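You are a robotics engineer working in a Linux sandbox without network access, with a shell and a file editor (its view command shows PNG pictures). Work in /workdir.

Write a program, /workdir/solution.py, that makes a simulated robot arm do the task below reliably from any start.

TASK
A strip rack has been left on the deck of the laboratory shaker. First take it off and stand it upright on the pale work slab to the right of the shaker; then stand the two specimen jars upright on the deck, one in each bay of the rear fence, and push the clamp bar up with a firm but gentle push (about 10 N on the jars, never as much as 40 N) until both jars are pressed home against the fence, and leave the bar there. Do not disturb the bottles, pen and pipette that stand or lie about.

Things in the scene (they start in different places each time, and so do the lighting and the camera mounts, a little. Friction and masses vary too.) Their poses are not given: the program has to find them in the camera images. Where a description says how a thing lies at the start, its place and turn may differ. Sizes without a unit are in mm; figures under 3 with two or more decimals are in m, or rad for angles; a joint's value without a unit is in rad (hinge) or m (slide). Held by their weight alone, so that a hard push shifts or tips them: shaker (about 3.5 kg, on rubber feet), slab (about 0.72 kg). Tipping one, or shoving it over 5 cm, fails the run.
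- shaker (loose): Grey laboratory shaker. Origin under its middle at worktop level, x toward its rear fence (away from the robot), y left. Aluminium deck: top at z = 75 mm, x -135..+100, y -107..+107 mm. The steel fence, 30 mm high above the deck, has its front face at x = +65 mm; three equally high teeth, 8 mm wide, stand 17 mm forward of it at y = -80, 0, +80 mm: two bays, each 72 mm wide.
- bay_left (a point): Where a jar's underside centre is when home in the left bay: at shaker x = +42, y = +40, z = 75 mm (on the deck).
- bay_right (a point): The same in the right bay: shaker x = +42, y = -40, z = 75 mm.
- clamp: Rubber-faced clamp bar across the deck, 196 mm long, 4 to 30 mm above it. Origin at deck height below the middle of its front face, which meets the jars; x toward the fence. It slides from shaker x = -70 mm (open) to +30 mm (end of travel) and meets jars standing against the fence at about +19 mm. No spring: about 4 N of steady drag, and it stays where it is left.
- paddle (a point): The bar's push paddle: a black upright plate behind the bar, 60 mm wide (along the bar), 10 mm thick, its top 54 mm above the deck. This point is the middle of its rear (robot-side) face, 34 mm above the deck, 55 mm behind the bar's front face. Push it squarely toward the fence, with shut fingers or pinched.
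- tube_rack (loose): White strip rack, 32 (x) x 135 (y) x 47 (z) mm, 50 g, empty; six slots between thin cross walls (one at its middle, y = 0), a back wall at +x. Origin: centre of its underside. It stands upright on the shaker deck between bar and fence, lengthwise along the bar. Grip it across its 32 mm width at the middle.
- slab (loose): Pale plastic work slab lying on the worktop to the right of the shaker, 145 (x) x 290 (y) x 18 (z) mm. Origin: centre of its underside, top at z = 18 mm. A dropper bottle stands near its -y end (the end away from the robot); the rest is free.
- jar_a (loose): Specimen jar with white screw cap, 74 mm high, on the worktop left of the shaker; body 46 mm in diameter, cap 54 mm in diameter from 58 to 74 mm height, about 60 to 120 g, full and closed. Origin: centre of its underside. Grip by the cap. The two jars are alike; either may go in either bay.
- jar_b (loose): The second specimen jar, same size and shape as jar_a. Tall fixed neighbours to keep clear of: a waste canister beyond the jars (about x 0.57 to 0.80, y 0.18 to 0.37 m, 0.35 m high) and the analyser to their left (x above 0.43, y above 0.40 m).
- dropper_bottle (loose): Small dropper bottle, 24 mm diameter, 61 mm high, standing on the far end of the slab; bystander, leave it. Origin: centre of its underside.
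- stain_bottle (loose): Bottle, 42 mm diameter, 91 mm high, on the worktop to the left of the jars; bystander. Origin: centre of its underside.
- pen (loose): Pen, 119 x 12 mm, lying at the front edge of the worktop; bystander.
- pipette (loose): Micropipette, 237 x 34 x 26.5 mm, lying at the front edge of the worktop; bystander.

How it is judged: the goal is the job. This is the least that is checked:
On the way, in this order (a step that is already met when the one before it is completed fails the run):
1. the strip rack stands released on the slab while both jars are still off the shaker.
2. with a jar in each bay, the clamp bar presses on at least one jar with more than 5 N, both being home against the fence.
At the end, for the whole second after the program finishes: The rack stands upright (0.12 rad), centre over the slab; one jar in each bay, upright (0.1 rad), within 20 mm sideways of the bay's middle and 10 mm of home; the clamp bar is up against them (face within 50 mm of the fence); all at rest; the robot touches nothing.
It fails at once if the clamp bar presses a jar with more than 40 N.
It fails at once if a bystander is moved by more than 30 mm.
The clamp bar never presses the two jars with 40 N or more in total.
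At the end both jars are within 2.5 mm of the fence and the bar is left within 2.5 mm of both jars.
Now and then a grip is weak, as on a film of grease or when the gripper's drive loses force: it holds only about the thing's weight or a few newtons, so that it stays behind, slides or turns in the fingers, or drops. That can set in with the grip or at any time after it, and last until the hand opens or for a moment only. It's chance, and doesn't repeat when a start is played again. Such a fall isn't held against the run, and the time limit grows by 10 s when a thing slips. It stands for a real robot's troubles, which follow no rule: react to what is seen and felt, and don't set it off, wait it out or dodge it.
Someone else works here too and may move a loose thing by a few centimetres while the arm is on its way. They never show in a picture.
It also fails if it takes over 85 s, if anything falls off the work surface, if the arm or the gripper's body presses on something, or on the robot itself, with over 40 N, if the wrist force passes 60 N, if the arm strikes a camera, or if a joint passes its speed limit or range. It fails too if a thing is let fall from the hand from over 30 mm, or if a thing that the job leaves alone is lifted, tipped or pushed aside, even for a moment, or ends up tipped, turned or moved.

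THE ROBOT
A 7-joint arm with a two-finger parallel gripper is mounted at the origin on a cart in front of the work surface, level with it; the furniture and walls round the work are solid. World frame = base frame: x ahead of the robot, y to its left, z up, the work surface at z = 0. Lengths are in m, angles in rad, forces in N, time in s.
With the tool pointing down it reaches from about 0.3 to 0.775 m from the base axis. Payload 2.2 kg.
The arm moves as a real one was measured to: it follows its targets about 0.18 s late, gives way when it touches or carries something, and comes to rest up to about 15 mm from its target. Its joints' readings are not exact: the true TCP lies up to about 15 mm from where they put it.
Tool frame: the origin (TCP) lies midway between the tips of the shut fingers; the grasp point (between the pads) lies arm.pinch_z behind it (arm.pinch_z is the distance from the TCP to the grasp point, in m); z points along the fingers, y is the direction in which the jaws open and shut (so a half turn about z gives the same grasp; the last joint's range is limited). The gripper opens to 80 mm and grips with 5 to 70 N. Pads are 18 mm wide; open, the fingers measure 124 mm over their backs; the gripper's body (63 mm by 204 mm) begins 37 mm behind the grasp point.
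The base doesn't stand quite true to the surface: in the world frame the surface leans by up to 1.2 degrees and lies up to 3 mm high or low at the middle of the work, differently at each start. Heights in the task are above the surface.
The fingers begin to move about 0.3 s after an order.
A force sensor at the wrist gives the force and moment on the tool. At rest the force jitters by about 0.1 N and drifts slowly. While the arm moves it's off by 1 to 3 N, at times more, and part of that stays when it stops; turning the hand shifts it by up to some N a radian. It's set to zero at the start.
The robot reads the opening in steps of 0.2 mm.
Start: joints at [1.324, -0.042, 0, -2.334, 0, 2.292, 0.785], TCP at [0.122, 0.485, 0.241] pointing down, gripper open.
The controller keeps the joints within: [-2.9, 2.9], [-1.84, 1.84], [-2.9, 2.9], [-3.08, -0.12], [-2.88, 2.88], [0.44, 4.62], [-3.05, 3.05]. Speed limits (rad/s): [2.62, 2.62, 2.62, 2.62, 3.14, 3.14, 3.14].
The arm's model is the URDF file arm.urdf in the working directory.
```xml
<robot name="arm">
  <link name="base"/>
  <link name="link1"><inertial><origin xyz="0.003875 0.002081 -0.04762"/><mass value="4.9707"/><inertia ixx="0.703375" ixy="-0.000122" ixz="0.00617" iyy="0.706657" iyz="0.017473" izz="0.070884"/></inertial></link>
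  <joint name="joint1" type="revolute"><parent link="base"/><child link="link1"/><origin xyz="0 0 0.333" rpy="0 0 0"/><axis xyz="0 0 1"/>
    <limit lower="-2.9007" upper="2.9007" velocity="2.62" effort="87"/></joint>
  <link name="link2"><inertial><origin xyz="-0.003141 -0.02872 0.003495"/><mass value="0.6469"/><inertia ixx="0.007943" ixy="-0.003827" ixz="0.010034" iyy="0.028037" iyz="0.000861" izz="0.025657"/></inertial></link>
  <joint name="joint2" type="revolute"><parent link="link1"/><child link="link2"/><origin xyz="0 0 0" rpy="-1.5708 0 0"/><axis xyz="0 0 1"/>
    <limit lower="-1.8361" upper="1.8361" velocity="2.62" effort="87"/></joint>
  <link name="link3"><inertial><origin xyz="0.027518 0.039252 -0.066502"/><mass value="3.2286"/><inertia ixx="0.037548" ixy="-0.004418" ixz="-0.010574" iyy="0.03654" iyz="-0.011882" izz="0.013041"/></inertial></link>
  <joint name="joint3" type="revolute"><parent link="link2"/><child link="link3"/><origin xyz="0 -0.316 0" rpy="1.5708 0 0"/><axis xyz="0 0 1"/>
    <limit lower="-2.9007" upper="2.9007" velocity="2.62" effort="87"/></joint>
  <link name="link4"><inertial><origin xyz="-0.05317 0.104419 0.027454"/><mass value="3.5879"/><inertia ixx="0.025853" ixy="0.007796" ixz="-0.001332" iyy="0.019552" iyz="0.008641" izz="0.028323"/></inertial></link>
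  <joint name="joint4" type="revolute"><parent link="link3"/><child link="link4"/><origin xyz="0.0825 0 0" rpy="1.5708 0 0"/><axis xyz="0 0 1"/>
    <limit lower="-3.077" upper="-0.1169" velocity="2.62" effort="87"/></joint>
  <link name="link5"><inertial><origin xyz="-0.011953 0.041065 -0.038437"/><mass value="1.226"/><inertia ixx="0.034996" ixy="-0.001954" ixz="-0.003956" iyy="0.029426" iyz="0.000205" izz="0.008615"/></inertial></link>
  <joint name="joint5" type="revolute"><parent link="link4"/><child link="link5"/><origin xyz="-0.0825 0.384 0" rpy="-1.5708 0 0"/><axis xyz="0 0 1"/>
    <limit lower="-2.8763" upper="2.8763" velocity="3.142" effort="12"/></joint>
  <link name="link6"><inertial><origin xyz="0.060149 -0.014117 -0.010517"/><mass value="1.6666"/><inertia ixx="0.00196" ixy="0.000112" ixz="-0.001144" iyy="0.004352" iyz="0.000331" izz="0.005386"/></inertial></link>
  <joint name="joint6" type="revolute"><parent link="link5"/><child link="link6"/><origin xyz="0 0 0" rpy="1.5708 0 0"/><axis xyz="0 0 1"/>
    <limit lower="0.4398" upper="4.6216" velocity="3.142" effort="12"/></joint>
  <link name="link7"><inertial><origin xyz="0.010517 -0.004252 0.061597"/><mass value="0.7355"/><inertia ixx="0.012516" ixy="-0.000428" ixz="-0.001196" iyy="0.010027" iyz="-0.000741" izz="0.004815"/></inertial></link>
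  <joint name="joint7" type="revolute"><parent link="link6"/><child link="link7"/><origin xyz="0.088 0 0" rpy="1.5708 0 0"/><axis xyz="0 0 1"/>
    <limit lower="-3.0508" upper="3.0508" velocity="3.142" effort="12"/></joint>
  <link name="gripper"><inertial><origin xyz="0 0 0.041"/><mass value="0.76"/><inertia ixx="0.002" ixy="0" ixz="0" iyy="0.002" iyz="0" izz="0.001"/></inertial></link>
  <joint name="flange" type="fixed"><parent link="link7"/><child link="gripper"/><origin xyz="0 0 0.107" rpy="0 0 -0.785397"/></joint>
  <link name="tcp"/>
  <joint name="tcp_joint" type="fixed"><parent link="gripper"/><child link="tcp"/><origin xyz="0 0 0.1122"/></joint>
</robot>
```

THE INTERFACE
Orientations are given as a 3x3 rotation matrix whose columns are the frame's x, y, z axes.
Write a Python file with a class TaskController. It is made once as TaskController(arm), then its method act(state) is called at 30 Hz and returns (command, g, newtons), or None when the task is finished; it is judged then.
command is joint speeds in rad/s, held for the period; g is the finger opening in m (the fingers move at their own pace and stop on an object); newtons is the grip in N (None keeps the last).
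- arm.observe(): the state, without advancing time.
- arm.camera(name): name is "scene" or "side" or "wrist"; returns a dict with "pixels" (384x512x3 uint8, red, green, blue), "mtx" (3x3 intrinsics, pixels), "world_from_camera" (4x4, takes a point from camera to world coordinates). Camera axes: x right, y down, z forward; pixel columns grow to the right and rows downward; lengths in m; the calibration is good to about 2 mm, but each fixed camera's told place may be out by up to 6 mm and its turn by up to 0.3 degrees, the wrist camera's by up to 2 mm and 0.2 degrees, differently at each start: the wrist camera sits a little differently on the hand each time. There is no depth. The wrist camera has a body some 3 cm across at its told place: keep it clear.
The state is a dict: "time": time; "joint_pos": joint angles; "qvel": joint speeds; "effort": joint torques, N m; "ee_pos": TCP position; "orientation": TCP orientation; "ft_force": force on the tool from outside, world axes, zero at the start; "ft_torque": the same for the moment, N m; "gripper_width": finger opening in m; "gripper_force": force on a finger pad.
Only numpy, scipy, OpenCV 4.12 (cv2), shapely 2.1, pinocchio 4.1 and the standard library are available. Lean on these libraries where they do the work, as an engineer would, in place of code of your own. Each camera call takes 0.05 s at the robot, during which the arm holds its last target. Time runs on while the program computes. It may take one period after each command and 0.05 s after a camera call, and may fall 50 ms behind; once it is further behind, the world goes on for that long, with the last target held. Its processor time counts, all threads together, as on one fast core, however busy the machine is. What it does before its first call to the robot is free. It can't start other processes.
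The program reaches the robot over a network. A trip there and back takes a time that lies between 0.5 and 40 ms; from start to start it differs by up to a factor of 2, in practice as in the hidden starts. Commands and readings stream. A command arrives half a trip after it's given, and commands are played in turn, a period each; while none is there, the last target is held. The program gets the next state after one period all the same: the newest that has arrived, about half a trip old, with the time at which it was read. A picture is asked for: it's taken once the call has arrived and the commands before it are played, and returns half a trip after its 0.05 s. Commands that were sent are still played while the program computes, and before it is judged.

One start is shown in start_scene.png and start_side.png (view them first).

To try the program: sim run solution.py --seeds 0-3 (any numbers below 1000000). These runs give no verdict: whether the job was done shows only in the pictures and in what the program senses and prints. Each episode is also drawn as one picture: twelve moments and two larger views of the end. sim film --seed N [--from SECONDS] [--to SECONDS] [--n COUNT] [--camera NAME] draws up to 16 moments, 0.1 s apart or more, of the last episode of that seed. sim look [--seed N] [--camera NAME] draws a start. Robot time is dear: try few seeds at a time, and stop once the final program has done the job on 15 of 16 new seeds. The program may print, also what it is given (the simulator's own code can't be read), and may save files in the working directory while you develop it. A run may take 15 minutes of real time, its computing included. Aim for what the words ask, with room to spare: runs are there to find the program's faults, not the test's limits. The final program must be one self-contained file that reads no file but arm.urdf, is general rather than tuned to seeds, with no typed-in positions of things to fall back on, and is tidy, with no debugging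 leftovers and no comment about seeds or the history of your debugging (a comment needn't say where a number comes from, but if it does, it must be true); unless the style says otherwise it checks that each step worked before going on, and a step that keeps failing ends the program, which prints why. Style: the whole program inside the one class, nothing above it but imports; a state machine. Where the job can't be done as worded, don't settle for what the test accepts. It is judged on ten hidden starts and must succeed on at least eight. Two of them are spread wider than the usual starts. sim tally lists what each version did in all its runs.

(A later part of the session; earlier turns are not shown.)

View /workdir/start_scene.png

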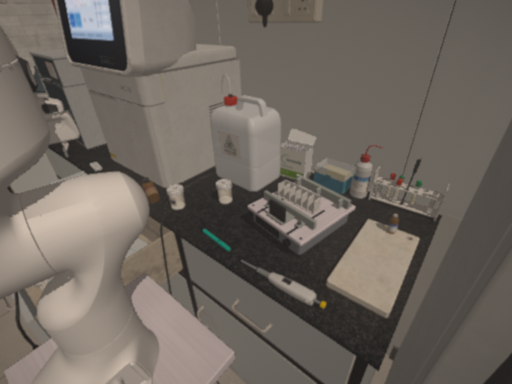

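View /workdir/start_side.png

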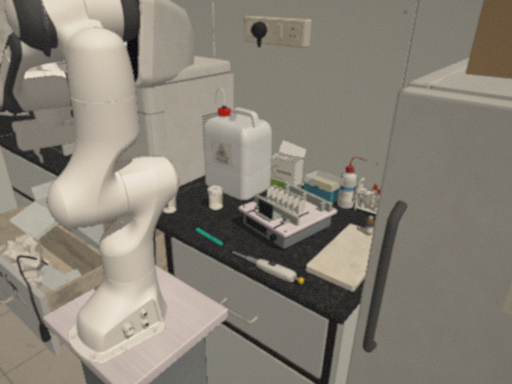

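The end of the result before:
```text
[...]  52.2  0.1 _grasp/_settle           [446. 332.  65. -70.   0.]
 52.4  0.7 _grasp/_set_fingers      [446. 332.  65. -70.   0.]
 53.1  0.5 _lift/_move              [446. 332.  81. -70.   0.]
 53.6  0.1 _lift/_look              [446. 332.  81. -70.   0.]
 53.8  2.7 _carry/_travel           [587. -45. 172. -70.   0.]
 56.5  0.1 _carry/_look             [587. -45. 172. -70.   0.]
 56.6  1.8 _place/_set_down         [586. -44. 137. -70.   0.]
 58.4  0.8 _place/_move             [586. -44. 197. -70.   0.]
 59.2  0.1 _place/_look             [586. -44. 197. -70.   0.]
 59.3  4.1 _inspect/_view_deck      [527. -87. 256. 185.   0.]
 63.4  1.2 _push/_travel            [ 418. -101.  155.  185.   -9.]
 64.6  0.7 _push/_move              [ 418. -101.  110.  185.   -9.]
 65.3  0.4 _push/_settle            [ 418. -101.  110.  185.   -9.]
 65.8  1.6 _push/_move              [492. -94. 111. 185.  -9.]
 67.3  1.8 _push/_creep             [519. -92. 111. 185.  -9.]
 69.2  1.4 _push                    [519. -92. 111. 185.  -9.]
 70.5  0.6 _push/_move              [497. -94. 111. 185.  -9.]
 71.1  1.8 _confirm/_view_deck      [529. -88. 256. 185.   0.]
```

```bash
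cd /workdir/dev; python3 - <<'E'
import ed
from ed import *
fn('_follow','''
    def _follow(self, path, until=None, soft=None):
        """Play hand poses, one per period, or more slowly wherever a joint would have to hurry."""
        path = np.vstack([self.hand, path])
        joints = self._joint_path(path)
        self._require(joints is not None, "the way leads out of the joints' range")
        periods = np.max(abs(np.diff(joints, axis=0)) / self.TOP_SPEED, axis=1) / self.PERIOD
        times = np.r_[0, np.cumsum(1 + self._envelope(np.maximum(periods - 1, 0), 9))]
        ticks = np.minimum(np.arange(1, times[-1] + 0.99), times[-1])
        for row in make_interp_spline(times, np.c_[path, joints], k=1)(ticks):
            self.hand, self.joints = row[:5], row[5:]
            yield self._servo(soft)
            if until and until():
                return True
        return False

    @staticmethod
    def _envelope(values, window):
        """A smooth curve that lies nowhere below the values."""
        kernel = np.hanning(window + 2)[1:-1]
        return convolve1d(maximum_filter1d(values, window), kernel / kernel.sum())
''')
rep("from scipy.ndimage","from scipy.interpolate import make_interp_spline\nfrom scipy.ndimage")
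rep('''        kernel = np.hanning(window + 2)[1:-1]
        path[:, 2] += convolve1d(maximum_filter1d(np.pad(lift, window), window), kernel / kernel.sum())
''','''        path[:, 2] += self._envelope(np.pad(lift, window), window)
''')
fn('_solve_joints','''
    def _joint_path(self, path):
        """Joint angles along hand poses that begin at the present one, or None if they are out of range.

        The third and fifth joints are drawn toward zero, so the arm leaves its upright plane only to lean sideways.
        """
        freedom, rows = np.array([1, 1, 0.1, 1, 0.1, 1, 1]), [self.joints]
        for goal, change in zip(map(self._tool, path[1:]), np.diff(path, axis=0)):
            joints = rows[-1].copy()
            joints[[2, 4]] *= np.exp(-np.linalg.norm(change * (15, 15, 15, 3, 3)))
            for _ in range(8):
                jacobian = self._jacobian(joints, self.tcp)
                now = pin.updateFramePlacement(self.model, self.data, self.tcp)
                error = np.r_[goal.translation - now.translation, pin.log3(goal.rotation @ now.rotation.T)]
                if error @ error < 1e-12:
                    break
                joints += freedom * (np.linalg.solve(jacobian * freedom @ jacobian.T + 1e-6 * np.eye(6), error) @ jacobian)
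            if error @ error > 1e-6 or np.any(joints < self.lowest) or np.any(joints > self.highest):
                return None
            rows.append(joints)
        return np.array(rows)
''')
fn('_reachable','''
    def _reachable(self, goal):
        """Whether the joints get to a hand pose with range to spare and the elbow not far out."""
        joints = self._joint_path(np.linspace(self.hand, goal, 25))
        return joints is not None and np.all(abs(joints[:, [2, 4, 6]]).max(0) < (0.9, 1.8, 2.9))
''')
rep("np.all(abs(joints[:, [2, 4, 6]]).max(0) < (0.9, 1.8, 2.9))","np.all(abs(joints[-1, [2, 4, 6]]) < (0.9, 1.8, 2.88))")
rep('''        lowest, highest = self.model.lowerPositionLimit + 0.03, self.model.upperPositionLimit - 0.03
        joints = np.clip(self._solve_joints(self.hand, self.plan[-1]), lowest, highest)
''','''        joints = self.joints
''')
rep("torque), lowest, highest)","torque), self.lowest, self.highest)")
rep("        self.shapes = self._make_shapes()\n","        self.lowest, self.highest = self.model.lowerPositionLimit + 0.04, self.model.upperPositionLimit - 0.04\n        self.shapes = self._make_shapes()\n")
rep("    LAG_PERIODS = 3\n","    LAG_PERIODS = 3\n    TOP_SPEED = np.array([1.3, 1.3, 0.8, 1.5, 1.2, 1.5, 2.45])\n")
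rep("1.875 * turn / 2.2","1.875 * turn / 2.4")
rep("self.hand = self.trail = self.plan = self.sent = None","self.hand = self.joints = self.trail = self.plan = self.sent = None")
fn('_run','''
    def _run(self):
        self.joints = np.array(self.state["joint_pos"])
        self.sent = self.joints.copy()
        self.hand = np.r_[self.state["ee_pos"], self._heading(self._measured_hand()), 0.0]
        self.plan = deque([self.joints] * self.LAG_PERIODS, maxlen=self.LAG_PERIODS)
        self.trail = deque([self.hand] * self.LAG_PERIODS, maxlen=60)
        step, failures = self._survey, Counter()
        while step:
            name, giving_up = step.__name__.strip("_"), max(failures.values(), default=0) >= self.MAX_FAILURES
            try:
                step = yield from step()
            except RuntimeError as fault:
                self._say(f"{name} failed: {fault}")
                failures[name, self.item] += 1
                step = self._recover
            if giving_up:
                self._say(f"giving up: {failures.most_common(1)[0][0][0]} keeps failing, for the reasons above")
                return
''')
rep("MAX_FAILURES = 4","MAX_FAILURES = 5")
rep("self.trail.append(self.hand.copy())","self.trail.append(self.hand)")
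rep('''        self.hand[2] = self.state["ee_pos"][2]
        self.poses[self.item] = self._measured_hand() * self.grip.offset
        width, self.grip = self.grip.width, None
        yield from self._set_fingers(width + 0.02, soft=-self.UP)
''','''        self.poses[self.item] = self._measured_hand() * self.grip.offset
        self.opening, self.grip = self.grip.width + 0.02, None
        unloaded = self._raised(self.hand, self.state["ee_pos"][2] - self.hand[2])
        yield from self._follow(np.linspace(self.hand, unloaded, 4)[1:], soft=-self.UP)
        yield from self._set_fingers(self.opening, soft=-self.UP)
''')
rep("< self.GRIP / 3","< 0.6 * self.GRIP")
rep('''        cost = 3 * self._crowding(hands, self._low_obstacles(self.item)) + abs(hands[:, 3] - self.hand[3]) + dislike
        best = next(filter(self._reachable, hands[cost.argsort()]), None)
''','''        x, y, _, yaw, tilt = hands.T
        sideways = np.sin(tilt) * np.sin(yaw - np.arctan2(y, x))
        awkward = dislike + 1.5 * abs(yaw - self.hand[3]) + abs(yaw - self.OVERVIEW[3]) + 12 * abs(sideways)
        cost = 3 * self._crowding(hands, self._low_obstacles(self.item)) + awkward
        best = next(filter(self._reachable, hands[cost.argsort()[:30]]), None)
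''')
rep('''        if self.grip:
            self.grip.returning = True
''','''        lost_track = self.hindered or not self.grip or not self._grip_is_weak()
        if self.grip:
            self.grip.returning = True
''')
rep('''        self.opening = self.WIDE_OPEN
        return self._survey''','''        self.opening = self.WIDE_OPEN
        return self._survey if lost_track else self._approach''')
rep('''        if self.hand[2] < 0.16:
            yield from self._move(self._raised(self.hand, 0.05))''','''        if self.hand[2] < 0.16:
            yield from self._move(self._raised(self.hand, self.HOVER))''')
rep("0.065 if self.item == \"rack\" else 0.05))","self.HOVER))")
rep("self._raised(self.hand, 0.06))","self._raised(self.hand, self.HOVER))")
rep("    FENCE_GAP = 0.007","    FENCE_GAP, HOVER = 0.007, 0.06")
rep("self._raised(goal, 0.006), speed=0.1","self._raised(goal, 0.005), speed=0.1")
save()
E
cat > plantest.py <<'E'
from view import *
from multiprocessing import Pool
B=solution.TaskController
class K(B):
    """kinematic stand-in: perfect tracking and perception"""
    def _say(s,t): s.msg.append(t)
    def _take_picture(s): s.camera_mount=np.array([.0804,.0126,-.0918])
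    def _survey(s):
        yield from s._travel(s.OVERVIEW); s._take_picture()
        if not s.poses: s.poses=dict(s.true); s.bottles=s.tb
        return s._choose
    def _choose(s):
        r=yield from B._choose(s)
        if s.item in s.JARS and s.lie is not None and s.lie[0]==sum(s._bay_of(j) is not None for j in s.JARS):
            s.poses[s.item]=s.lie[1](s); s.lie=None; return s._survey
        return r
    def _locate_again(s,n): pass
    def _locate_neighbours(s): pass
    def _locate_held(s): return 0,0
    def _set_fingers(s,o,soft=None):
        s.opening=o; s.state['gripper_width']=o or (.031 if s.item=='rack' else .053)
        if not o: s.picks.append(np.degrees(s.hand[3:]).round().tolist())
        for _ in range(18): yield s._servo()
    def _set_down(s,g):
        s.floor=g[2]; s.picks.append(np.degrees(s.hand[3:]).round().tolist()); yield from B._set_down(s,g); s.floor=-1
    def _push(s):
        s.opening=0; yield from s._travel(s._raised(s._push_pose(-.08),.045)); yield from s._move(s._push_pose(-.08)); yield from s._move(s._push_pose(.019),speed=.04); yield from s._move(s._push_pose(0)); yield from s._view_deck(); s.msg.append('done')
    def _servo(s,soft=None,push=0):
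        s.trail.append(s.hand); T=s._tool(s.hand); s.Q.append(s.joints)
        s.state.update(time=s.state['time']+1/30,ee_pos=T.translation,orientation=T.rotation,ft_force=np.array([0,0,4. if s.hand[2]<s.floor else 0]))
        if len(s.Q)%3==0 and s.poses:
            c,r=s._balls([s.hand]); 
            for key,obs in (('furn',[(pin.SE3.Identity(),p) for p in s.furniture]),('low',[(p,q) for p,q in s._low_obstacles(s.item)[:-1]])):
                d=np.min([s._distance(s._at(p.inverse(),c[0]),q) for p,q in obs],0)-r
                if s.grip and key=='low': d[18:-2]=1
                if d.min()<s.room[key][0]: s.room[key]=(round(d.min(),3),int(d.argmin()),s.item)
        return 0
def run(a):
    seed,mode=a; g=np.random.default_rng(seed); U=g.uniform; s=K(Arm()); F=s._frame; s.msg=[]; s.Q=[]; s.floor=-1; s.room=dict(furn=(1,),low=(1,)); s.picks=[]
    while 1:
        sh=F((U(.51,.66),U(-.08,.04),0),U(-.26,.26)); sl=F((U(.47,.66),U(-.32,-.21),0),1.57+U(-.07,.07)); J=[np.array([U(.34,.56),U(.14,.36),0]) for _ in 'ab']; b=np.array([U(.35,.39),U(.41,.48),0])
        C=s._at(sh,[(x,y,0) for x in(-.135,.1) for y in(-.11,.11)])
        if C[3,1]<.15 and C[:,1].min()>sl.translation[1]+.08 and np.linalg.norm(J[0]-J[1])>.085 and all(s._distance(sh.actInv(j),s.shapes['shaker'][1])>.06 and np.linalg.norm(j-b)>.085 for j in J): break
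    s.true=dict(shaker=sh,clamp=sh*F((-.064,0,.075)),slab=sl,rack=sh*F((U(-.01,.005),U(-.03,.03),.075),U(-.1,.1)+np.pi*g.integers(2)),jar_a=F(J[0]),jar_b=F(J[1])); s.tb=[b]
    def lie(s):
        o=[j for j in s.JARS if j!=s.item][0]
        for _ in range(1000):
            p=s.poses[s.item].translation; p=p+U(0,1)*(sh.translation-p)+np.r_[U(-.04,.04,2),0]
            if s._distance(sh.actInv(p),s.shapes['shaker'][1])>.045 and p[0]<.56 and np.linalg.norm(p-s.poses[o].translation)>.07: break
        y=U(0,6.28); s.msg.append('lie %s %d'%(p.round(2),np.degrees(y)))
        return F(p,y)*pin.SE3(pin.rpy.rpyToMatrix(0,1.5,0),np.array([-.037,0,.023]))
    s.lie=(g.integers(2),lie) if mode else None
    q=np.array([1.324,-0.042,0,-2.334,0,2.292,0.785]); pin.framesForwardKinematics(s.model,s.data,q); T=s.data.oMf[s.tcp]
    s.state=dict(time=0,joint_pos=q,qvel=q*0,ee_pos=T.translation.copy(),orientation=T.rotation.copy(),ft_force=np.zeros(3),gripper_width=.08,gripper_force=35)
    for _ in s.machine:
        if s.state['time']>120: break
    Q=np.array(s.Q)
    return seed,round(s.state['time']),s.room,[m for m in s.msg if 'placed' not in m][:3],s.picks,(abs(np.diff(Q,2,axis=0)[3:]).max()*900).round(),Q[:,0].min().round(2),np.round([*sh.translation[:2],*J[0][:2],*J[1][:2]],2).tolist(),s.msg[-1]=='done'
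if __name__=='__main__':
    mode=int(sys.argv[1]); R=Pool(4).map(run,[(i,mode) for i in range(int(sys.argv[2]))]); bad=0
    for r in R:
        if len(r[3])>1+mode or not r[-1] or r[1]>58 or min(v[0] for v in r[2].values())<.003 or r[5]>25: print(str(r).replace('np.float64','')); bad+=1
    print('flagged',bad,'done',sum(r[-1] for r in R),'time',np.percentile([r[1] for r in R],[50,90,100]),'acc',np.percentile([r[5] for r in R],[50,90,100]),'q1',min(r[6] for r in R))
E
export OMP_NUM_THREADS=1; time python3 plantest.py 0 300
```

```text
(1, 41, {'furn': ((0.021), 10, 'jar_b'), 'low': ((-0.001), 2, 'rack')}, ['done'], [[85.0, 0.0], [89.0, 0.0], [140.0, 0.0], [140.0, 0.0], [140.0, 0.0], [130.0, 0.0]], (5.0), (-0.52), [0.56, 0.01, 0.38, 0.2, 0.51, 0.2], True)
(2, 41, {'furn': ((0.019), 14, 'jar_a'), 'low': ((-0.0), 2, 'rack')}, ['done'], [[93.0, 0.0], [87.0, 0.0], [240.0, 0.0], [200.0, 0.0], [220.0, 0.0], [210.0, 0.0]], (4.0), (-0.49), [0.56, 0.03, 0.38, 0.33, 0.49, 0.33], True)
(4, 45, {'furn': ((0.013), 17, 'jar_b'), 'low': ((-0.001), 2, 'rack')}, ['done'], [[104.0, 0.0], [93.0, 0.0], [100.0, 0.0], [100.0, 0.0], [60.0, 23.0], [140.0, 23.0]], (6.0), (-0.88), [0.57, 0.01, 0.38, 0.27, 0.5, 0.35], True)
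(6, 41, {'furn': ((0.02), 10, 'jar_a'), 'low': ((-0.004), 2, 'rack')}, ['done'], [[83.0, 0.0], [89.0, 0.0], [90.0, 0.0], [90.0, 0.0], [230.0, 0.0], [210.0, 0.0]], (5.0), (-0.47), [0.62, -0.02, 0.47, 0.21, 0.43, 0.34], True)
(19, 41, {'furn': ((0.01), 12, 'jar_b'), 'low': ((0.001), 2, 'rack')}, ['done'], [[86.0, 0.0], [92.0, 0.0], [150.0, 0.0], [150.0, 0.0], [230.0, 0.0], [210.0, 0.0]], (4.0), (-0.56), [0.57, 0.03, 0.51, 0.26, 0.41, 0.34], True)
(20, 43, {'furn': ((0.019), 17, 'jar_b'), 'low': ((0.001), 2, 'rack')}, ['done'], [[93.0, 0.0], [88.0, 0.0], [90.0, 0.0], [90.0, 0.0], [90.0, 0.0], [90.0, 0.0]], (6.0), (-0.56), [0.66, -0.05, 0.41, 0.27, 0.36, 0.34], True)
(21, 41, {'furn': ((0.011), 10, 'jar_b'), 'low': ((-0.0), 2, 'rack')}, ['done'], [[100.0, 0.0], [94.0, 0.0], [100.0, 0.0], [100.0, 0.0], [180.0, -11.0], [140.0, -11.0]], (7.0), (-0.5), [0.63, -0.01, 0.43, 0.16, 0.55, 0.29], True)
(22, 42, {'furn': ((0.008), 4, 'jar_a'), 'low': ((0.002), 2, 'rack')}, ['done'], [[74.0, 0.0], [94.0, 0.0], [220.0, -11.0], [180.0, -11.0], [180.0, 0.0], [120.0, 0.0]], (5.0), (-0.45), [0.56, -0.06, 0.53, 0.32, 0.35, 0.26], True)
(27, 43, {'furn': ((-0.005), 17, 'jar_b'), 'low': ((-0.005), 2, 'rack')}, ['done'], [[80.0, 0.0], [88.0, 0.0], [150.0, 0.0], [150.0, 0.0], [240.0, 0.0], [50.0, 0.0]], (5.0), (-0.43), [0.64, 0.03, 0.51, 0.24, 0.48, 0.34], True)
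(32, 42, {'furn': ((-0.002), 17, 'jar_b'), 'low': ((0.01), 2, 'rack')}, ['done'], [[83.0, 11.0], [87.0, 11.0], [90.0, 0.0], [90.0, 0.0], [240.0, 0.0], [50.0, 0.0]], (5.0), (-0.62), [0.6, 0.03, 0.35, 0.19, 0.47, 0.34], True)
(34, 41, {'furn': ((0.021), 10, 'jar_a'), 'low': ((-0.005), 2, 'rack')}, ['done'], [[95.0, 0.0], [91.0, 0.0], [180.0, -11.0], [180.0, -11.0], [180.0, 0.0], [130.0, 0.0]], (5.0), (-0.47), [0.59, -0.06, 0.55, 0.23, 0.41, 0.26], True)
(36, 43, {'furn': ((0.002), 17, 'jar_a'), 'low': ((0.003), 2, 'rack')}, ['done'], [[80.0, 0.0], [90.0, 0.0], [180.0, 0.0], [180.0, 0.0], [190.0, 0.0], [50.0, 0.0]], (5.0), (-0.54), [0.61, 0.03, 0.4, 0.31, 0.54, 0.28], True)
(45, 41, {'furn': ((0.022), 10, 'jar_a'), 'low': ((-0.004), 2, 'rack')}, ['done'], [[103.0, 0.0], [92.0, 0.0], [150.0, 0.0], [150.0, 0.0], [150.0, 0.0], [140.0, 0.0]], (6.0), (-0.42), [0.6, -0.02, 0.52, 0.27, 0.43, 0.29], True)
(46, 42, {'furn': ((0.025), 10, 'jar_b'), 'low': ((-0.003), 2, 'rack')}, ['done'], [[97.0, 0.0], [87.0, 0.0], [90.0, 0.0], [90.0, 0.0], [120.0, 0.0], [120.0, 0.0]], (6.0), (-0.49), [0.63, -0.07, 0.43, 0.21, 0.4, 0.33], True)
(49, 42, {'furn': ((0.019), 17, 'jar_a'), 'low': ((-0.006), 2, 'rack')}, ['done'], [[102.0, 0.0], [88.0, 0.0], [90.0, 0.0], [90.0, 0.0], [90.0, 0.0], [130.0, 0.0]], (5.0), (-0.38), [0.64, -0.01, 0.35, 0.27, 0.35, 0.18], True)
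(56, 42, {'furn': ((0.003), 10, 'jar_b'), 'low': ((-0.003), 2, 'rack')}, ['done'], [[87.0, 0.0], [93.0, 0.0], [170.0, 0.0], [170.0, 0.0], [240.0, -11.0], [140.0, -11.0]], (7.0), (-0.37), [0.6, 0.01, 0.54, 0.23, 0.46, 0.35], True)
(58, 45, {'furn': ((0.012), 10, 'jar_b'), 'low': ((0.005), 2, 'rack')}, ['done'], [[90.0, 0.0], [89.0, 0.0], [150.0, 0.0], [150.0, 0.0], [220.0, -46.0], [150.0, -46.0]], (29.0), (-0.44), [0.53, -0.06, 0.51, 0.17, 0.55, 0.35], True)
(60, 43, {'furn': ((0.01), 4, 'jar_a'), 'low': ((0.002), 2, 'rack')}, ['done'], [[89.0, 0.0], [89.0, 0.0], [90.0, 0.0], [90.0, 0.0], [50.0, 23.0], [60.0, 23.0]], (7.0), (-0.76), [0.53, -0.03, 0.51, 0.35, 0.38, 0.29], True)
(61, 49, {'furn': ((-0.0), 4, 'jar_a'), 'low': ((-0.001), 2, 'rack')}, ['done'], [[92.0, 0.0], [94.0, 0.0], [100.0, 0.0], [100.0, 0.0], [220.0, -46.0], [170.0, -46.0]], (30.0), (-0.44), [0.57, 0.01, 0.56, 0.35, 0.38, 0.29], True)
(62, 42, {'furn': ((-0.001), 10, 'jar_a'), 'low': ((0.006), 0, 'rack')}, ['done'], [[94.0, 0.0], [93.0, 0.0], [150.0, 0.0], [150.0, 0.0], [240.0, 0.0], [140.0, 0.0]], (6.0), (-0.46), [0.6, 0.01, 0.45, 0.33, 0.52, 0.19], True)
(63, 42, {'furn': ((0.001), 10, 'jar_b'), 'low': ((0.004), 2, 'rack')}, ['done'], [[79.0, 0.0], [87.0, 0.0], [90.0, 0.0], [90.0, 0.0], [240.0, -11.0], [210.0, -11.0]], (6.0), (-0.5), [0.59, 0.04, 0.42, 0.2, 0.43, 0.36], True)
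(65, 42, {'furn': ((0.009), 10, 'jar_b'), 'low': ((-0.0), 2, 'rack')}, ['done'], [[89.0, 0.0], [90.0, 0.0], [180.0, 0.0], [180.0, 0.0], [240.0, -11.0], [140.0, -11.0]], (7.0), (-0.39), [0.65, -0.02, 0.54, 0.22, 0.46, 0.36], True)
(67, 41, {'furn': ((0.011), 17, 'jar_a'), 'low': ((-0.0), 2, 'rack')}, ['done'], [[102.0, 0.0], [90.0, 0.0], [90.0, 0.0], [90.0, 0.0], [120.0, 0.0], [120.0, 0.0]], (5.0), (-0.59), [0.54, -0.01, 0.41, 0.33, 0.38, 0.18], True)
(69, 42, {'furn': ((0.021), 10, 'jar_a'), 'low': ((-0.004), 2, 'rack')}, ['done'], [[95.0, 0.0], [92.0, 0.0], [100.0, 0.0], [100.0, 0.0], [100.0, 0.0], [120.0, 0.0]], (6.0), (-0.43), [0.6, -0.02, 0.46, 0.24, 0.34, 0.29], True)
(70, 41, {'furn': ((0.022), 10, 'jar_b'), 'low': ((0.001), 2, 'rack')}, ['done'], [[84.0, 0.0], [91.0, 0.0], [180.0, -11.0], [180.0, -11.0], [180.0, 0.0], [210.0, 0.0]], (5.0), (-0.58), [0.63, -0.0, 0.55, 0.22, 0.41, 0.15], True)
(73, 41, {'furn': ((0.018), 10, 'jar_b'), 'low': ((0.002), 2, 'rack')}, ['done'], [[79.0, 0.0], [86.0, 0.0], [160.0, 0.0], [160.0, 0.0], [160.0, 0.0], [120.0, 0.0]], (6.0), (-0.44), [0.58, -0.04, 0.53, 0.18, 0.53, 0.3], True)
(75, 55, {'furn': ((0.02), 10, 'jar_a'), 'low': ((0.005), 2, 'rack')}, ["push failed: the way leads out of the joints' range", "push failed: the way leads out of the joints' range", "push failed: the way leads out of the joints' range"], [[106.0, 0.0], [87.0, 0.0], [160.0, 0.0], [160.0, 0.0], [180.0, 0.0], [150.0, 0.0]], (5.0), (-0.44), [0.57, -0.06, 0.52, 0.18, 0.38, 0.31], False)
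(76, 42, {'furn': ((0.02), 10, 'jar_a'), 'low': ((-0.002), 2, 'rack')}, ['done'], [[104.0, 0.0], [89.0, 0.0], [90.0, 0.0], [90.0, 0.0], [120.0, 0.0], [120.0, 0.0]], (6.0), (-0.49), [0.59, -0.06, 0.42, 0.3, 0.42, 0.17], True)
(77, 41, {'furn': ((0.024), 10, 'jar_a'), 'low': ((-0.001), 2, 'rack')}, ['done'], [[104.0, 0.0], [93.0, 0.0], [100.0, 0.0], [100.0, 0.0], [100.0, 0.0], [100.0, 0.0]], (6.0), (-0.43), [0.52, -0.02, 0.45, 0.2, 0.37, 0.32], True)
(78, 42, {'furn': ((0.013), 17, 'rack'), 'low': ((0.002), 2, 'rack')}, ['done'], [[95.0, 0.0], [91.0, 0.0], [90.0, 0.0], [90.0, 0.0], [90.0, 0.0], [40.0, 0.0]], (4.0), (-0.44), [0.57, 0.03, 0.42, 0.21, 0.47, 0.29], True)
(81, 41, {'furn': ((0.01), 15, 'jar_b'), 'low': ((0.002), 2, 'rack')}, ['done'], [[75.0, 0.0], [92.0, 0.0], [180.0, 0.0], [180.0, 0.0], [200.0, -11.0], [200.0, -11.0]], (5.0), (-0.55), [0.65, -0.06, 0.55, 0.31, 0.55, 0.17], True)
(83, 41, {'furn': ((0.019), 16, 'jar_a'), 'low': ((-0.003), 2, 'rack')}, ['done'], [[94.0, 0.0], [88.0, 0.0], [170.0, 0.0], [170.0, 0.0], [170.0, 0.0], [130.0, 0.0]], (6.0), (-0.51), [0.56, -0.07, 0.54, 0.23, 0.42, 0.27], True)
(84, 42, {'furn': ((0.015), 10, 'jar_b'), 'low': ((0.001), 2, 'rack')}, ['done'], [[82.0, 0.0], [90.0, 0.0], [90.0, 0.0], [90.0, 0.0], [50.0, 11.0], [50.0, 11.0]], (4.0), (-0.45), [0.57, -0.04, 0.37, 0.23, 0.51, 0.32], True)
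(86, 41, {'furn': ((0.018), 10, 'jar_a'), 'low': ((0.001), 2, 'rack')}, ['done'], [[99.0, 0.0], [92.0, 0.0], [180.0, -11.0], [180.0, -11.0], [180.0, 0.0], [130.0, 0.0]], (5.0), (-0.5), [0.6, -0.06, 0.55, 0.17, 0.43, 0.22], True)
(89, 41, {'furn': ((0.008), 10, 'jar_a'), 'low': ((-0.002), 2, 'rack')}, ['done'], [[102.0, 0.0], [93.0, 0.0], [100.0, 0.0], [100.0, 0.0], [150.0, 0.0], [140.0, 0.0]], (6.0), (-0.53), [0.6, 0.01, 0.51, 0.29, 0.41, 0.18], True)
(91, 41, {'furn': ((0.009), 16, 'jar_a'), 'low': ((0.002), 2, 'rack')}, ['done'], [[95.0, 0.0], [86.0, 0.0], [180.0, 0.0], [180.0, 0.0], [180.0, 0.0], [130.0, 0.0]], (6.0), (-0.45), [0.64, -0.02, 0.54, 0.22, 0.43, 0.2], True)
(92, 41, {'furn': ((0.022), 10, 'jar_b'), 'low': ((-0.001), 2, 'rack')}, ['done'], [[85.0, 0.0], [93.0, 0.0], [110.0, 0.0], [110.0, 0.0], [110.0, 0.0], [110.0, 0.0]], (5.0), (-0.56), [0.6, -0.07, 0.35, 0.14, 0.48, 0.15], True)
(93, 42, {'furn': ((0.015), 17, 'jar_a'), 'low': ((-0.005), 2, 'rack')}, ['done'], [[87.0, 0.0], [87.0, 0.0], [90.0, 0.0], [90.0, 0.0], [140.0, 0.0], [130.0, 0.0]], (5.0), (-0.53), [0.66, -0.01, 0.49, 0.31, 0.47, 0.23], True)
(94, 42, {'furn': ((0.02), 10, 'jar_b'), 'low': ((-0.001), 2, 'rack')}, ['done'], [[91.0, 0.0], [87.0, 0.0], [90.0, 0.0], [90.0, 0.0], [90.0, 0.0], [90.0, 0.0]], (6.0), (-0.48), [0.64, -0.06, 0.38, 0.21, 0.48, 0.17], True)
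(96, 41, {'furn': ((0.024), 17, 'jar_a'), 'low': ((0.002), 2, 'rack')}, ['done'], [[107.0, 0.0], [87.0, 0.0], [90.0, 0.0], [90.0, 0.0], [90.0, 0.0], [90.0, 0.0]], (5.0), (-0.46), [0.53, -0.02, 0.46, 0.29, 0.44, 0.14], True)
(100, 42, {'furn': ((0.007), 10, 'jar_a'), 'low': ((-0.003), 2, 'rack')}, ['done'], [[85.0, 0.0], [91.0, 0.0], [130.0, 0.0], [130.0, 0.0], [230.0, -11.0], [140.0, -11.0]], (6.0), (-0.44), [0.64, -0.01, 0.51, 0.34, 0.49, 0.18], True)
(105, 41, {'furn': ((0.025), 12, 'jar_a'), 'low': ((-0.004), 2, 'rack')}, ['done'], [[82.0, 0.0], [87.0, 0.0], [190.0, 0.0], [190.0, 0.0], [240.0, 0.0], [210.0, 0.0]], (5.0), (-0.48), [0.56, -0.0, 0.47, 0.33, 0.53, 0.21], True)
(109, 45, {'furn': ((-0.013), 4, 'jar_b'), 'low': ((0.003), 2, 'rack')}, ['done'], [[100.0, 0.0], [88.0, 0.0], [90.0, 0.0], [90.0, 0.0], [240.0, -11.0], [-50.0, -11.0]], (6.0), (-0.46), [0.59, 0.02, 0.37, 0.25, 0.46, 0.36], True)
(110, 41, {'furn': ((0.012), 4, 'jar_b'), 'low': ((0.001), 2, 'rack')}, ['done'], [[90.0, 0.0], [92.0, 0.0], [130.0, 0.0], [130.0, 0.0], [220.0, -11.0], [140.0, -11.0]], (8.0), (-0.45), [0.52, -0.0, 0.49, 0.22, 0.52, 0.33], True)
(116, 42, {'furn': ((0.001), 17, 'jar_b'), 'low': ((0.004), 0, 'rack')}, ['done'], [[74.0, 0.0], [91.0, 0.0], [120.0, 0.0], [120.0, 0.0], [150.0, 0.0], [50.0, 0.0]], (6.0), (-0.41), [0.65, 0.03, 0.47, 0.17, 0.51, 0.29], True)
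(118, 42, {'furn': ((0.017), 16, 'jar_a'), 'low': ((-0.0), 2, 'rack')}, ['done'], [[94.0, 0.0], [87.0, 0.0], [90.0, 0.0], [90.0, 0.0], [170.0, 0.0], [140.0, 0.0]], (6.0), (-0.45), [0.65, -0.05, 0.54, 0.26, 0.42, 0.14], True)
(119, 45, {'furn': ((-0.017), 4, 'jar_b'), 'low': ((0.005), 2, 'rack')}, ['done'], [[101.0, 0.0], [86.0, 0.0], [90.0, 0.0], [90.0, 0.0], [240.0, -11.0], [-40.0, -11.0]], (5.0), (-0.46), [0.65, 0.01, 0.46, 0.14, 0.46, 0.36], True)
(120, 42, {'furn': ((0.022), 17, 'jar_a'), 'low': ((-0.005), 2, 'rack')}, ['done'], [[93.0, 0.0], [87.0, 0.0], [90.0, 0.0], [90.0, 0.0], [100.0, 0.0], [100.0, 0.0]], (6.0), (-0.47), [0.56, -0.06, 0.37, 0.33, 0.37, 0.18], True)
(123, 43, {'furn': ((0.01), 10, 'jar_b'), 'low': ((0.001), 2, 'rack')}, ['done'], [[84.0, 0.0], [92.0, 0.0], [180.0, 0.0], [180.0, 0.0], [220.0, -23.0], [130.0, -23.0]], (9.0), (-0.57), [0.61, -0.07, 0.54, 0.2, 0.52, 0.34], True)
(126, 41, {'furn': ((0.023), 10, 'jar_a'), 'low': ((0.001), 2, 'rack')}, ['done'], [[89.0, 0.0], [88.0, 0.0], [150.0, 0.0], [150.0, 0.0], [150.0, 0.0], [130.0, 0.0]], (6.0), (-0.36), [0.55, -0.02, 0.51, 0.22, 0.34, 0.29], True)
(127, 45, {'furn': ((0.016), 4, 'jar_a'), 'low': ((-0.007), 2, 'rack')}, ['done'], [[88.0, 0.0], [91.0, 0.0], [90.0, 0.0], [90.0, 0.0], [210.0, -34.0], [150.0, -34.0]], (19.0), (-0.44), [0.52, -0.05, 0.55, 0.32, 0.4, 0.15], True)
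(128, 44, {'furn': ((0.009), 10, 'jar_a'), 'low': ((-0.004), 2, 'rack')}, ['done'], [[84.0, 0.0], [91.0, 0.0], [90.0, 0.0], [90.0, 0.0], [210.0, -23.0], [140.0, -23.0]], (8.0), (-0.54), [0.61, -0.02, 0.54, 0.33, 0.45, 0.23], True)
(133, 41, {'furn': ((0.01), 10, 'jar_b'), 'low': ((0.001), 2, 'rack')}, ['done'], [[78.0, 0.0], [88.0, 0.0], [170.0, 0.0], [170.0, 0.0], [170.0, 0.0], [120.0, 0.0]], (6.0), (-0.41), [0.54, -0.01, 0.36, 0.28, 0.54, 0.3], True)
(136, 40, {'furn': ((0.008), 4, 'jar_b'), 'low': ((0.001), 2, 'rack')}, ['inspect failed: clamp is out of reach', 'inspect failed: clamp is out of reach', 'inspect failed: clamp is out of reach'], [[96.0, 0.0], [88.0, 0.0], [120.0, 0.0], [120.0, 0.0], [220.0, -46.0], [150.0, -46.0]], (18.0), (-0.41), [0.53, -0.02, 0.48, 0.18, 0.55, 0.35], False)
(137, 42, {'furn': ((0.02), 10, 'jar_a'), 'low': ((-0.005), 2, 'rack')}, ['done'], [[84.0, 0.0], [90.0, 0.0], [90.0, 0.0], [90.0, 0.0], [90.0, 0.0], [90.0, 0.0]], (6.0), (-0.45), [0.64, -0.05, 0.47, 0.22, 0.35, 0.25], True)
(141, 42, {'furn': ((0.001), 17, 'jar_b'), 'low': ((0.004), 0, 'rack')}, ['done'], [[76.0, 11.0], [91.0, 11.0], [90.0, 0.0], [90.0, 0.0], [140.0, 0.0], [50.0, 0.0]], (5.0), (-0.66), [0.62, 0.04, 0.42, 0.2, 0.46, 0.31], True)
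(145, 43, {'furn': ((0.0), 17, 'jar_a'), 'low': ((0.004), 0, 'rack')}, ['done'], [[96.0, 0.0], [93.0, 0.0], [140.0, 0.0], [140.0, 0.0], [140.0, 0.0], [50.0, 0.0]], (5.0), (-0.42), [0.64, 0.02, 0.35, 0.25, 0.45, 0.32], True)
(148, 41, {'furn': ((0.021), 10, 'jar_b'), 'low': ((-0.003), 2, 'rack')}, ['done'], [[96.0, 0.0], [94.0, 0.0], [160.0, 0.0], [160.0, 0.0], [160.0, 0.0], [140.0, 0.0]], (6.0), (-0.46), [0.61, -0.01, 0.53, 0.19, 0.47, 0.28], True)
(149, 46, {'furn': ((0.01), 16, 'jar_a'), 'low': ((-0.003), 2, 'rack')}, ['done'], [[77.0, 0.0], [88.0, 0.0], [130.0, 0.0], [130.0, 0.0], [-80.0, 0.0], [-80.0, 0.0]], (4.0), (-0.43), [0.52, -0.05, 0.45, 0.36, 0.49, 0.24], True)
(151, 42, {'furn': ((0.019), 17, 'jar_a'), 'low': ((-0.002), 2, 'rack')}, ['done'], [[93.0, 0.0], [90.0, 0.0], [90.0, 0.0], [90.0, 0.0], [90.0, 0.0], [90.0, 0.0]], (5.0), (-0.44), [0.58, -0.04, 0.34, 0.34, 0.44, 0.24], True)
(153, 48, {'furn': ((-0.006), 17, 'jar_a'), 'low': ((-0.005), 2, 'rack')}, ['done'], [[85.0, 0.0], [87.0, 0.0], [170.0, 0.0], [170.0, 0.0], [220.0, -23.0], [30.0, -23.0]], (18.0), (-0.43), [0.52, 0.02, 0.53, 0.33, 0.54, 0.19], True)
(154, 41, {'furn': ((0.015), 5, 'jar_b'), 'low': ((-0.005), 2, 'rack')}, ['done'], [[75.0, 0.0], [87.0, 0.0], [210.0, 0.0], [200.0, 0.0], [240.0, 0.0], [210.0, 0.0]], (5.0), (-0.43), [0.6, -0.0, 0.46, 0.33, 0.54, 0.19], True)
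(159, 54, {'furn': ((0.001), 10, 'jar_a'), 'low': ((0.004), 2, 'rack')}, ['done'], [[85.0, 0.0], [89.0, 0.0], [90.0, 0.0], [90.0, 0.0], [30.0, 46.0], [80.0, 46.0]], (22.0), (-1.32), [0.63, -0.01, 0.56, 0.34, 0.38, 0.21], True)
(160, 43, {'furn': ((0.017), 14, 'jar_a'), 'low': ((-0.004), 2, 'rack')}, ['done'], [[79.0, 0.0], [88.0, 0.0], [140.0, 0.0], [140.0, 0.0], [230.0, 0.0], [120.0, 0.0]], (6.0), (-0.44), [0.65, -0.07, 0.42, 0.35, 0.49, 0.3], True)
(161, 41, {'furn': ((0.023), 10, 'jar_a'), 'low': ((-0.007), 2, 'rack')}, ['done'], [[79.0, 0.0], [87.0, 0.0], [150.0, 0.0], [150.0, 0.0], [150.0, 0.0], [130.0, 0.0]], (6.0), (-0.48), [0.58, 0.01, 0.51, 0.19, 0.44, 0.26], True)
(163, 42, {'furn': ((0.018), 10, 'jar_b'), 'low': ((0.001), 2, 'rack')}, ['done'], [[93.0, 0.0], [90.0, 0.0], [90.0, 0.0], [90.0, 0.0], [240.0, 0.0], [130.0, 0.0]], (6.0), (-0.46), [0.63, -0.08, 0.42, 0.16, 0.45, 0.34], True)
(165, 46, {'furn': ((-0.0), 4, 'jar_b'), 'low': ((-0.003), 2, 'rack')}, ['done'], [[101.0, 0.0], [87.0, 0.0], [220.0, -46.0], [180.0, -46.0], [200.0, 0.0], [140.0, 0.0]], (13.0), (-0.35), [0.58, -0.01, 0.36, 0.36, 0.56, 0.35], True)
(168, 29, {'furn': ((0.003), 10, 'jar_a'), 'low': ((0.005), 2, 'rack')}, ["approach failed: the way leads out of the joints' range", "survey failed: the way leads out of the joints' range", "survey failed: the way leads out of the joints' range"], [[82.0, 0.0], [94.0, 0.0], [210.0, -46.0], [180.0, -46.0]], (15.0), (-0.61), [0.52, -0.06, 0.56, 0.34, 0.35, 0.32], False)
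(170, 42, {'furn': ((0.017), 17, 'clamp'), 'low': ((-0.004), 2, 'rack')}, ['done'], [[83.0, 0.0], [86.0, 0.0], [90.0, 0.0], [90.0, 0.0], [90.0, 0.0], [50.0, 0.0]], (5.0), (-0.51), [0.58, 0.03, 0.38, 0.18, 0.42, 0.27], True)
(172, 41, {'furn': ((0.019), 10, 'jar_b'), 'low': ((-0.002), 2, 'rack')}, ['done'], [[96.0, 0.0], [89.0, 0.0], [90.0, 0.0], [90.0, 0.0], [110.0, 0.0], [110.0, 0.0]], (6.0), (-0.49), [0.54, 0.03, 0.43, 0.26, 0.38, 0.33], True)
(173, 39, {'furn': ((0.01), 10, 'jar_b'), 'low': ((0.005), 0, 'jar_b')}, ['inspect failed: clamp is out of reach', 'inspect failed: clamp is out of reach', 'inspect failed: clamp is out of reach'], [[83.0, 0.0], [91.0, 0.0], [170.0, 0.0], [170.0, 0.0], [220.0, -46.0], [160.0, -46.0]], (9.0), (-0.49), [0.52, -0.02, 0.51, 0.19, 0.54, 0.35], False)
(177, 54, {'furn': ((0.019), 17, 'jar_b'), 'low': ((-0.0), 2, 'rack')}, ["push failed: the way leads out of the joints' range", "push failed: the way leads out of the joints' range", "push failed: the way leads out of the joints' range"], [[104.0, 0.0], [90.0, 0.0], [130.0, 0.0], [130.0, 0.0], [140.0, 0.0], [140.0, 0.0]], (6.0), (-0.5), [0.53, -0.04, 0.49, 0.16, 0.49, 0.31], False)
(183, 45, {'furn': ((-0.011), 4, 'jar_b'), 'low': ((0.009), 2, 'rack')}, ['done'], [[100.0, 11.0], [92.0, 11.0], [170.0, 0.0], [170.0, 0.0], [170.0, 0.0], [-60.0, 0.0]], (5.0), (-0.64), [0.65, 0.03, 0.53, 0.22, 0.42, 0.26], True)
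(184, 41, {'furn': ((0.015), 16, 'jar_a'), 'low': ((-0.0), 2, 'rack')}, ['done'], [[91.0, 0.0], [93.0, 0.0], [180.0, 0.0], [180.0, 0.0], [180.0, 0.0], [140.0, 0.0]], (5.0), (-0.48), [0.63, -0.06, 0.54, 0.19, 0.37, 0.15], True)
(185, 41, {'furn': ((0.021), 10, 'jar_b'), 'low': ((0.001), 2, 'rack')}, ['done'], [[91.0, 0.0], [87.0, 0.0], [130.0, 0.0], [130.0, 0.0], [130.0, 0.0], [130.0, 0.0]], (6.0), (-0.5), [0.54, -0.02, 0.35, 0.21, 0.5, 0.19], True)
(186, 42, {'furn': ((0.014), 10, 'jar_b'), 'low': ((0.002), 2, 'rack')}, ['done'], [[97.0, 0.0], [94.0, 0.0], [100.0, 0.0], [100.0, 0.0], [230.0, 0.0], [140.0, 0.0]], (6.0), (-0.42), [0.59, -0.0, 0.4, 0.25, 0.44, 0.33], True)
(187, 42, {'furn': ((-0.001), 17, 'jar_a'), 'low': ((0.004), 0, 'rack')}, ['done'], [[77.0, 0.0], [91.0, 0.0], [90.0, 0.0], [90.0, 0.0], [140.0, 0.0], [50.0, 0.0]], (5.0), (-0.43), [0.65, 0.02, 0.5, 0.31, 0.44, 0.2], True)
(193, 41, {'furn': ((0.019), 10, 'jar_b'), 'low': ((0.002), 2, 'rack')}, ['done'], [[88.0, 0.0], [86.0, 0.0], [140.0, 0.0], [140.0, 0.0], [140.0, 0.0], [130.0, 0.0]], (5.0), (-0.38), [0.53, -0.01, 0.5, 0.19, 0.45, 0.27], True)
(194, 42, {'furn': ((0.013), 17, 'jar_a'), 'low': ((0.002), 2, 'rack')}, ['done'], [[81.0, 0.0], [94.0, 0.0], [180.0, -11.0], [180.0, -11.0], [180.0, 0.0], [50.0, 0.0]], (5.0), (-0.47), [0.64, 0.02, 0.41, 0.21, 0.55, 0.23], True)
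(195, 42, {'furn': ((0.006), 10, 'jar_b'), 'low': ((-0.004), 2, 'rack')}, ['done'], [[102.0, 0.0], [91.0, 0.0], [160.0, 0.0], [160.0, 0.0], [160.0, 0.0], [140.0, 0.0]], (6.0), (-0.44), [0.65, 0.0, 0.53, 0.28, 0.38, 0.3], True)
(196, 43, {'furn': ((0.019), 17, 'jar_a'), 'low': ((0.001), 2, 'rack')}, ['done'], [[100.0, 0.0], [86.0, 0.0], [90.0, 0.0], [90.0, 0.0], [100.0, 0.0], [100.0, 0.0]], (6.0), (-0.46), [0.64, -0.03, 0.36, 0.22, 0.36, 0.35], True)
(197, 41, {'furn': ((0.017), 10, 'jar_b'), 'low': ((-0.002), 2, 'rack')}, ['done'], [[95.0, 0.0], [87.0, 0.0], [120.0, 0.0], [120.0, 0.0], [120.0, 0.0], [120.0, 0.0]], (6.0), (-0.37), [0.53, -0.01, 0.46, 0.26, 0.49, 0.16], True)
(207, 41, {'furn': ((0.026), 17, 'jar_a'), 'low': ((-0.001), 2, 'rack')}, ['done'], [[82.0, 0.0], [92.0, 0.0], [100.0, 0.0], [100.0, 0.0], [100.0, 0.0], [100.0, 0.0]], (5.0), (-0.57), [0.6, -0.02, 0.37, 0.26, 0.41, 0.15], True)
(211, 41, {'furn': ((0.009), 16, 'jar_a'), 'low': ((0.0), 2, 'rack')}, ['done'], [[81.0, 0.0], [94.0, 0.0], [180.0, 0.0], [180.0, 0.0], [180.0, 0.0], [120.0, 0.0]], (5.0), (-0.47), [0.58, -0.03, 0.54, 0.26, 0.36, 0.28], True)
(212, 42, {'furn': ((0.021), 18, 'jar_a'), 'low': ((-0.002), 2, 'rack')}, ['done'], [[86.0, 0.0], [87.0, 0.0], [180.0, -11.0], [180.0, -11.0], [190.0, 0.0], [130.0, 0.0]], (6.0), (-0.47), [0.6, -0.04, 0.56, 0.28, 0.39, 0.3], True)
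(213, 47, {'furn': ((0.01), 4, 'jar_a'), 'low': ((-0.0), 2, 'rack')}, ['done'], [[87.0, 0.0], [88.0, 0.0], [40.0, 34.0], [170.0, 34.0], [230.0, 0.0], [120.0, 0.0]], (10.0), (-1.25), [0.56, -0.03, 0.53, 0.34, 0.43, 0.34], True)
(214, 41, {'furn': ((0.019), 10, 'jar_b'), 'low': ((-0.003), 2, 'rack')}, ['done'], [[77.0, 0.0], [93.0, 0.0], [190.0, -11.0], [180.0, -11.0], [180.0, 0.0], [210.0, 0.0]], (5.0), (-0.42), [0.52, -0.03, 0.55, 0.14, 0.44, 0.29], True)
(216, 41, {'furn': ((0.014), 17, 'clamp'), 'low': ((-0.001), 2, 'rack')}, ['done'], [[91.0, 0.0], [94.0, 0.0], [100.0, 0.0], [100.0, 0.0], [100.0, 0.0], [130.0, 0.0]], (6.0), (-0.42), [0.65, 0.01, 0.46, 0.24, 0.35, 0.16], True)
(220, 42, {'furn': ((0.013), 10, 'jar_a'), 'low': ((-0.004), 2, 'rack')}, ['done'], [[105.0, 0.0], [92.0, 0.0], [160.0, 0.0], [160.0, 0.0], [230.0, -23.0], [160.0, -23.0]], (7.0), (-0.43), [0.64, -0.06, 0.47, 0.35, 0.53, 0.18], True)
(229, 42, {'furn': ((0.001), 17, 'jar_b'), 'low': ((0.011), 0, 'rack')}, ['done'], [[80.0, 11.0], [89.0, 11.0], [130.0, 0.0], [130.0, 0.0], [130.0, 0.0], [50.0, 0.0]], (5.0), (-0.63), [0.64, 0.03, 0.49, 0.22, 0.43, 0.31], True)
(230, 55, {'furn': ((0.003), 10, 'jar_a'), 'low': ((-0.004), 2, 'rack')}, ['done'], [[104.0, 0.0], [93.0, 0.0], [210.0, -46.0], [180.0, -46.0], [250.0, 0.0], [140.0, 0.0]], (25.0), (-0.99), [0.51, -0.02, 0.56, 0.34, 0.41, 0.34], True)
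(231, 55, {'furn': ((0.029), 10, 'jar_a'), 'low': ((0.001), 2, 'rack')}, ["push failed: the way leads out of the joints' range", "push failed: the way leads out of the joints' range", "push failed: the way leads out of the joints' range"], [[106.0, 0.0], [93.0, 0.0], [160.0, 0.0], [160.0, 0.0], [240.0, 0.0], [140.0, 0.0]], (5.0), (-0.49), [0.54, -0.05, 0.43, 0.33, 0.52, 0.28], False)
(232, 41, {'furn': ((0.019), 17, 'jar_a'), 'low': ((-0.003), 2, 'rack')}, ['done'], [[91.0, 0.0], [92.0, 0.0], [90.0, 0.0], [90.0, 0.0], [140.0, 0.0], [140.0, 0.0]], (6.0), (-0.47), [0.56, -0.01, 0.49, 0.31, 0.44, 0.24], True)
(237, 42, {'furn': ((-0.005), 10, 'jar_a'), 'low': ((-0.005), 2, 'rack')}, ['done'], [[89.0, 0.0], [90.0, 0.0], [90.0, 0.0], [90.0, 0.0], [240.0, -11.0], [140.0, -11.0]], (7.0), (-0.46), [0.62, 0.01, 0.46, 0.35, 0.41, 0.18], True)
(239, 42, {'furn': ((0.009), 10, 'jar_b'), 'low': ((-0.003), 2, 'rack')}, ['done'], [[91.0, 0.0], [93.0, 0.0], [220.0, -11.0], [180.0, -11.0], [180.0, 0.0], [130.0, 0.0]], (5.0), (-0.53), [0.56, -0.03, 0.36, 0.27, 0.52, 0.33], True)
(246, 41, {'furn': ((0.013), 17, 'rack'), 'low': ((0.001), 2, 'rack')}, ['done'], [[70.0, 0.0], [93.0, 0.0], [100.0, 0.0], [100.0, 0.0], [100.0, 0.0], [120.0, 0.0]], (6.0), (-0.44), [0.54, 0.03, 0.34, 0.17, 0.35, 0.28], True)
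(255, 41, {'furn': ((0.022), 10, 'jar_b'), 'low': ((-0.005), 2, 'rack')}, ['done'], [[86.0, 0.0], [89.0, 0.0], [140.0, 0.0], [140.0, 0.0], [140.0, 0.0], [130.0, 0.0]], (6.0), (-0.43), [0.58, -0.04, 0.38, 0.21, 0.5, 0.19], True)
(256, 46, {'furn': ((0.015), 4, 'jar_a'), 'low': ((-0.005), 2, 'rack')}, ['done'], [[87.0, 0.0], [86.0, 0.0], [90.0, 0.0], [90.0, 0.0], [210.0, -34.0], [160.0, -34.0]], (12.0), (-0.54), [0.54, -0.04, 0.55, 0.32, 0.45, 0.26], True)
(265, 42, {'furn': ((0.011), 10, 'jar_a'), 'low': ((0.001), 2, 'rack')}, ['done'], [[86.0, 0.0], [89.0, 0.0], [180.0, -11.0], [180.0, -11.0], [240.0, -11.0], [140.0, -11.0]], (7.0), (-0.53), [0.57, -0.06, 0.47, 0.36, 0.56, 0.28], True)
(266, 41, {'furn': ((0.016), 10, 'jar_a'), 'low': ((-0.007), 2, 'rack')}, ['done'], [[106.0, 0.0], [89.0, 0.0], [90.0, 0.0], [90.0, 0.0], [130.0, 0.0], [130.0, 0.0]], (6.0), (-0.52), [0.54, -0.02, 0.41, 0.32, 0.44, 0.24], True)
(267, 41, {'furn': ((0.011), 14, 'jar_a'), 'low': ((-0.002), 2, 'rack')}, ['done'], [[95.0, 0.0], [92.0, 0.0], [100.0, 0.0], [100.0, 0.0], [240.0, 0.0], [140.0, 0.0]], (5.0), (-0.53), [0.6, -0.03, 0.46, 0.34, 0.4, 0.17], True)
(268, 42, {'furn': ((0.019), 10, 'jar_b'), 'low': ((-0.007), 2, 'rack')}, ['done'], [[86.0, 0.0], [88.0, 0.0], [120.0, 0.0], [120.0, 0.0], [120.0, 0.0], [120.0, 0.0]], (6.0), (-0.52), [0.52, -0.07, 0.48, 0.29, 0.39, 0.31], True)
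(271, 41, {'furn': ((0.025), 10, 'jar_a'), 'low': ((-0.005), 2, 'rack')}, ['done'], [[92.0, 0.0], [90.0, 0.0], [90.0, 0.0], [90.0, 0.0], [180.0, -11.0], [140.0, -11.0]], (8.0), (-0.58), [0.54, -0.02, 0.55, 0.24, 0.37, 0.15], True)
(272, 42, {'furn': ((0.012), 16, 'jar_a'), 'low': ((-0.003), 2, 'rack')}, ['done'], [[99.0, 0.0], [94.0, 0.0], [130.0, 0.0], [130.0, 0.0], [250.0, 0.0], [140.0, 0.0]], (6.0), (-0.48), [0.58, -0.04, 0.42, 0.36, 0.49, 0.29], True)
(276, 41, {'furn': ((0.02), 17, 'clamp'), 'low': ((-0.002), 2, 'rack')}, ['done'], [[83.0, 0.0], [87.0, 0.0], [90.0, 0.0], [90.0, 0.0], [90.0, 0.0], [130.0, 0.0]], (6.0), (-0.47), [0.58, 0.01, 0.45, 0.29, 0.39, 0.2], True)
(277, 41, {'furn': ((0.018), 10, 'jar_a'), 'low': ((-0.001), 2, 'rack')}, ['done'], [[89.0, 0.0], [90.0, 0.0], [170.0, 0.0], [170.0, 0.0], [170.0, 0.0], [130.0, 0.0]], (6.0), (-0.52), [0.59, -0.05, 0.37, 0.17, 0.45, 0.21], True)
(286, 42, {'furn': ((0.027), 17, 'jar_b'), 'low': ((0.001), 2, 'rack')}, ['done'], [[99.0, 0.0], [86.0, 0.0], [90.0, 0.0], [90.0, 0.0], [90.0, 0.0], [90.0, 0.0]], (5.0), (-0.59), [0.62, -0.05, 0.36, 0.18, 0.35, 0.3], True)
(290, 41, {'furn': ((0.023), 16, 'jar_b'), 'low': ((-0.007), 2, 'rack')}, ['done'], [[88.0, 0.0], [90.0, 0.0], [90.0, 0.0], [90.0, 0.0], [170.0, 0.0], [130.0, 0.0]], (6.0), (-0.51), [0.57, -0.06, 0.37, 0.18, 0.53, 0.28], True)
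(295, 41, {'furn': ((0.019), 10, 'jar_a'), 'low': ((-0.002), 2, 'rack')}, ['done'], [[97.0, 0.0], [93.0, 0.0], [180.0, -11.0], [180.0, -11.0], [180.0, 0.0], [140.0, 0.0]], (5.0), (-0.44), [0.57, -0.01, 0.55, 0.22, 0.37, 0.28], True)
(297, 41, {'furn': ((0.013), 10, 'jar_a'), 'low': ((-0.002), 2, 'rack')}, ['done'], [[87.0, 0.0], [91.0, 0.0], [170.0, 0.0], [170.0, 0.0], [240.0, -11.0], [140.0, -11.0]], (7.0), (-0.41), [0.58, -0.06, 0.48, 0.35, 0.53, 0.22], True)
flagged 110 done 294 time [42. 43. 55.] acc [ 6.  7. 30.] q1 -1.32

real	1m21.994s
user	5m12.941s
sys	0m3.709s
```

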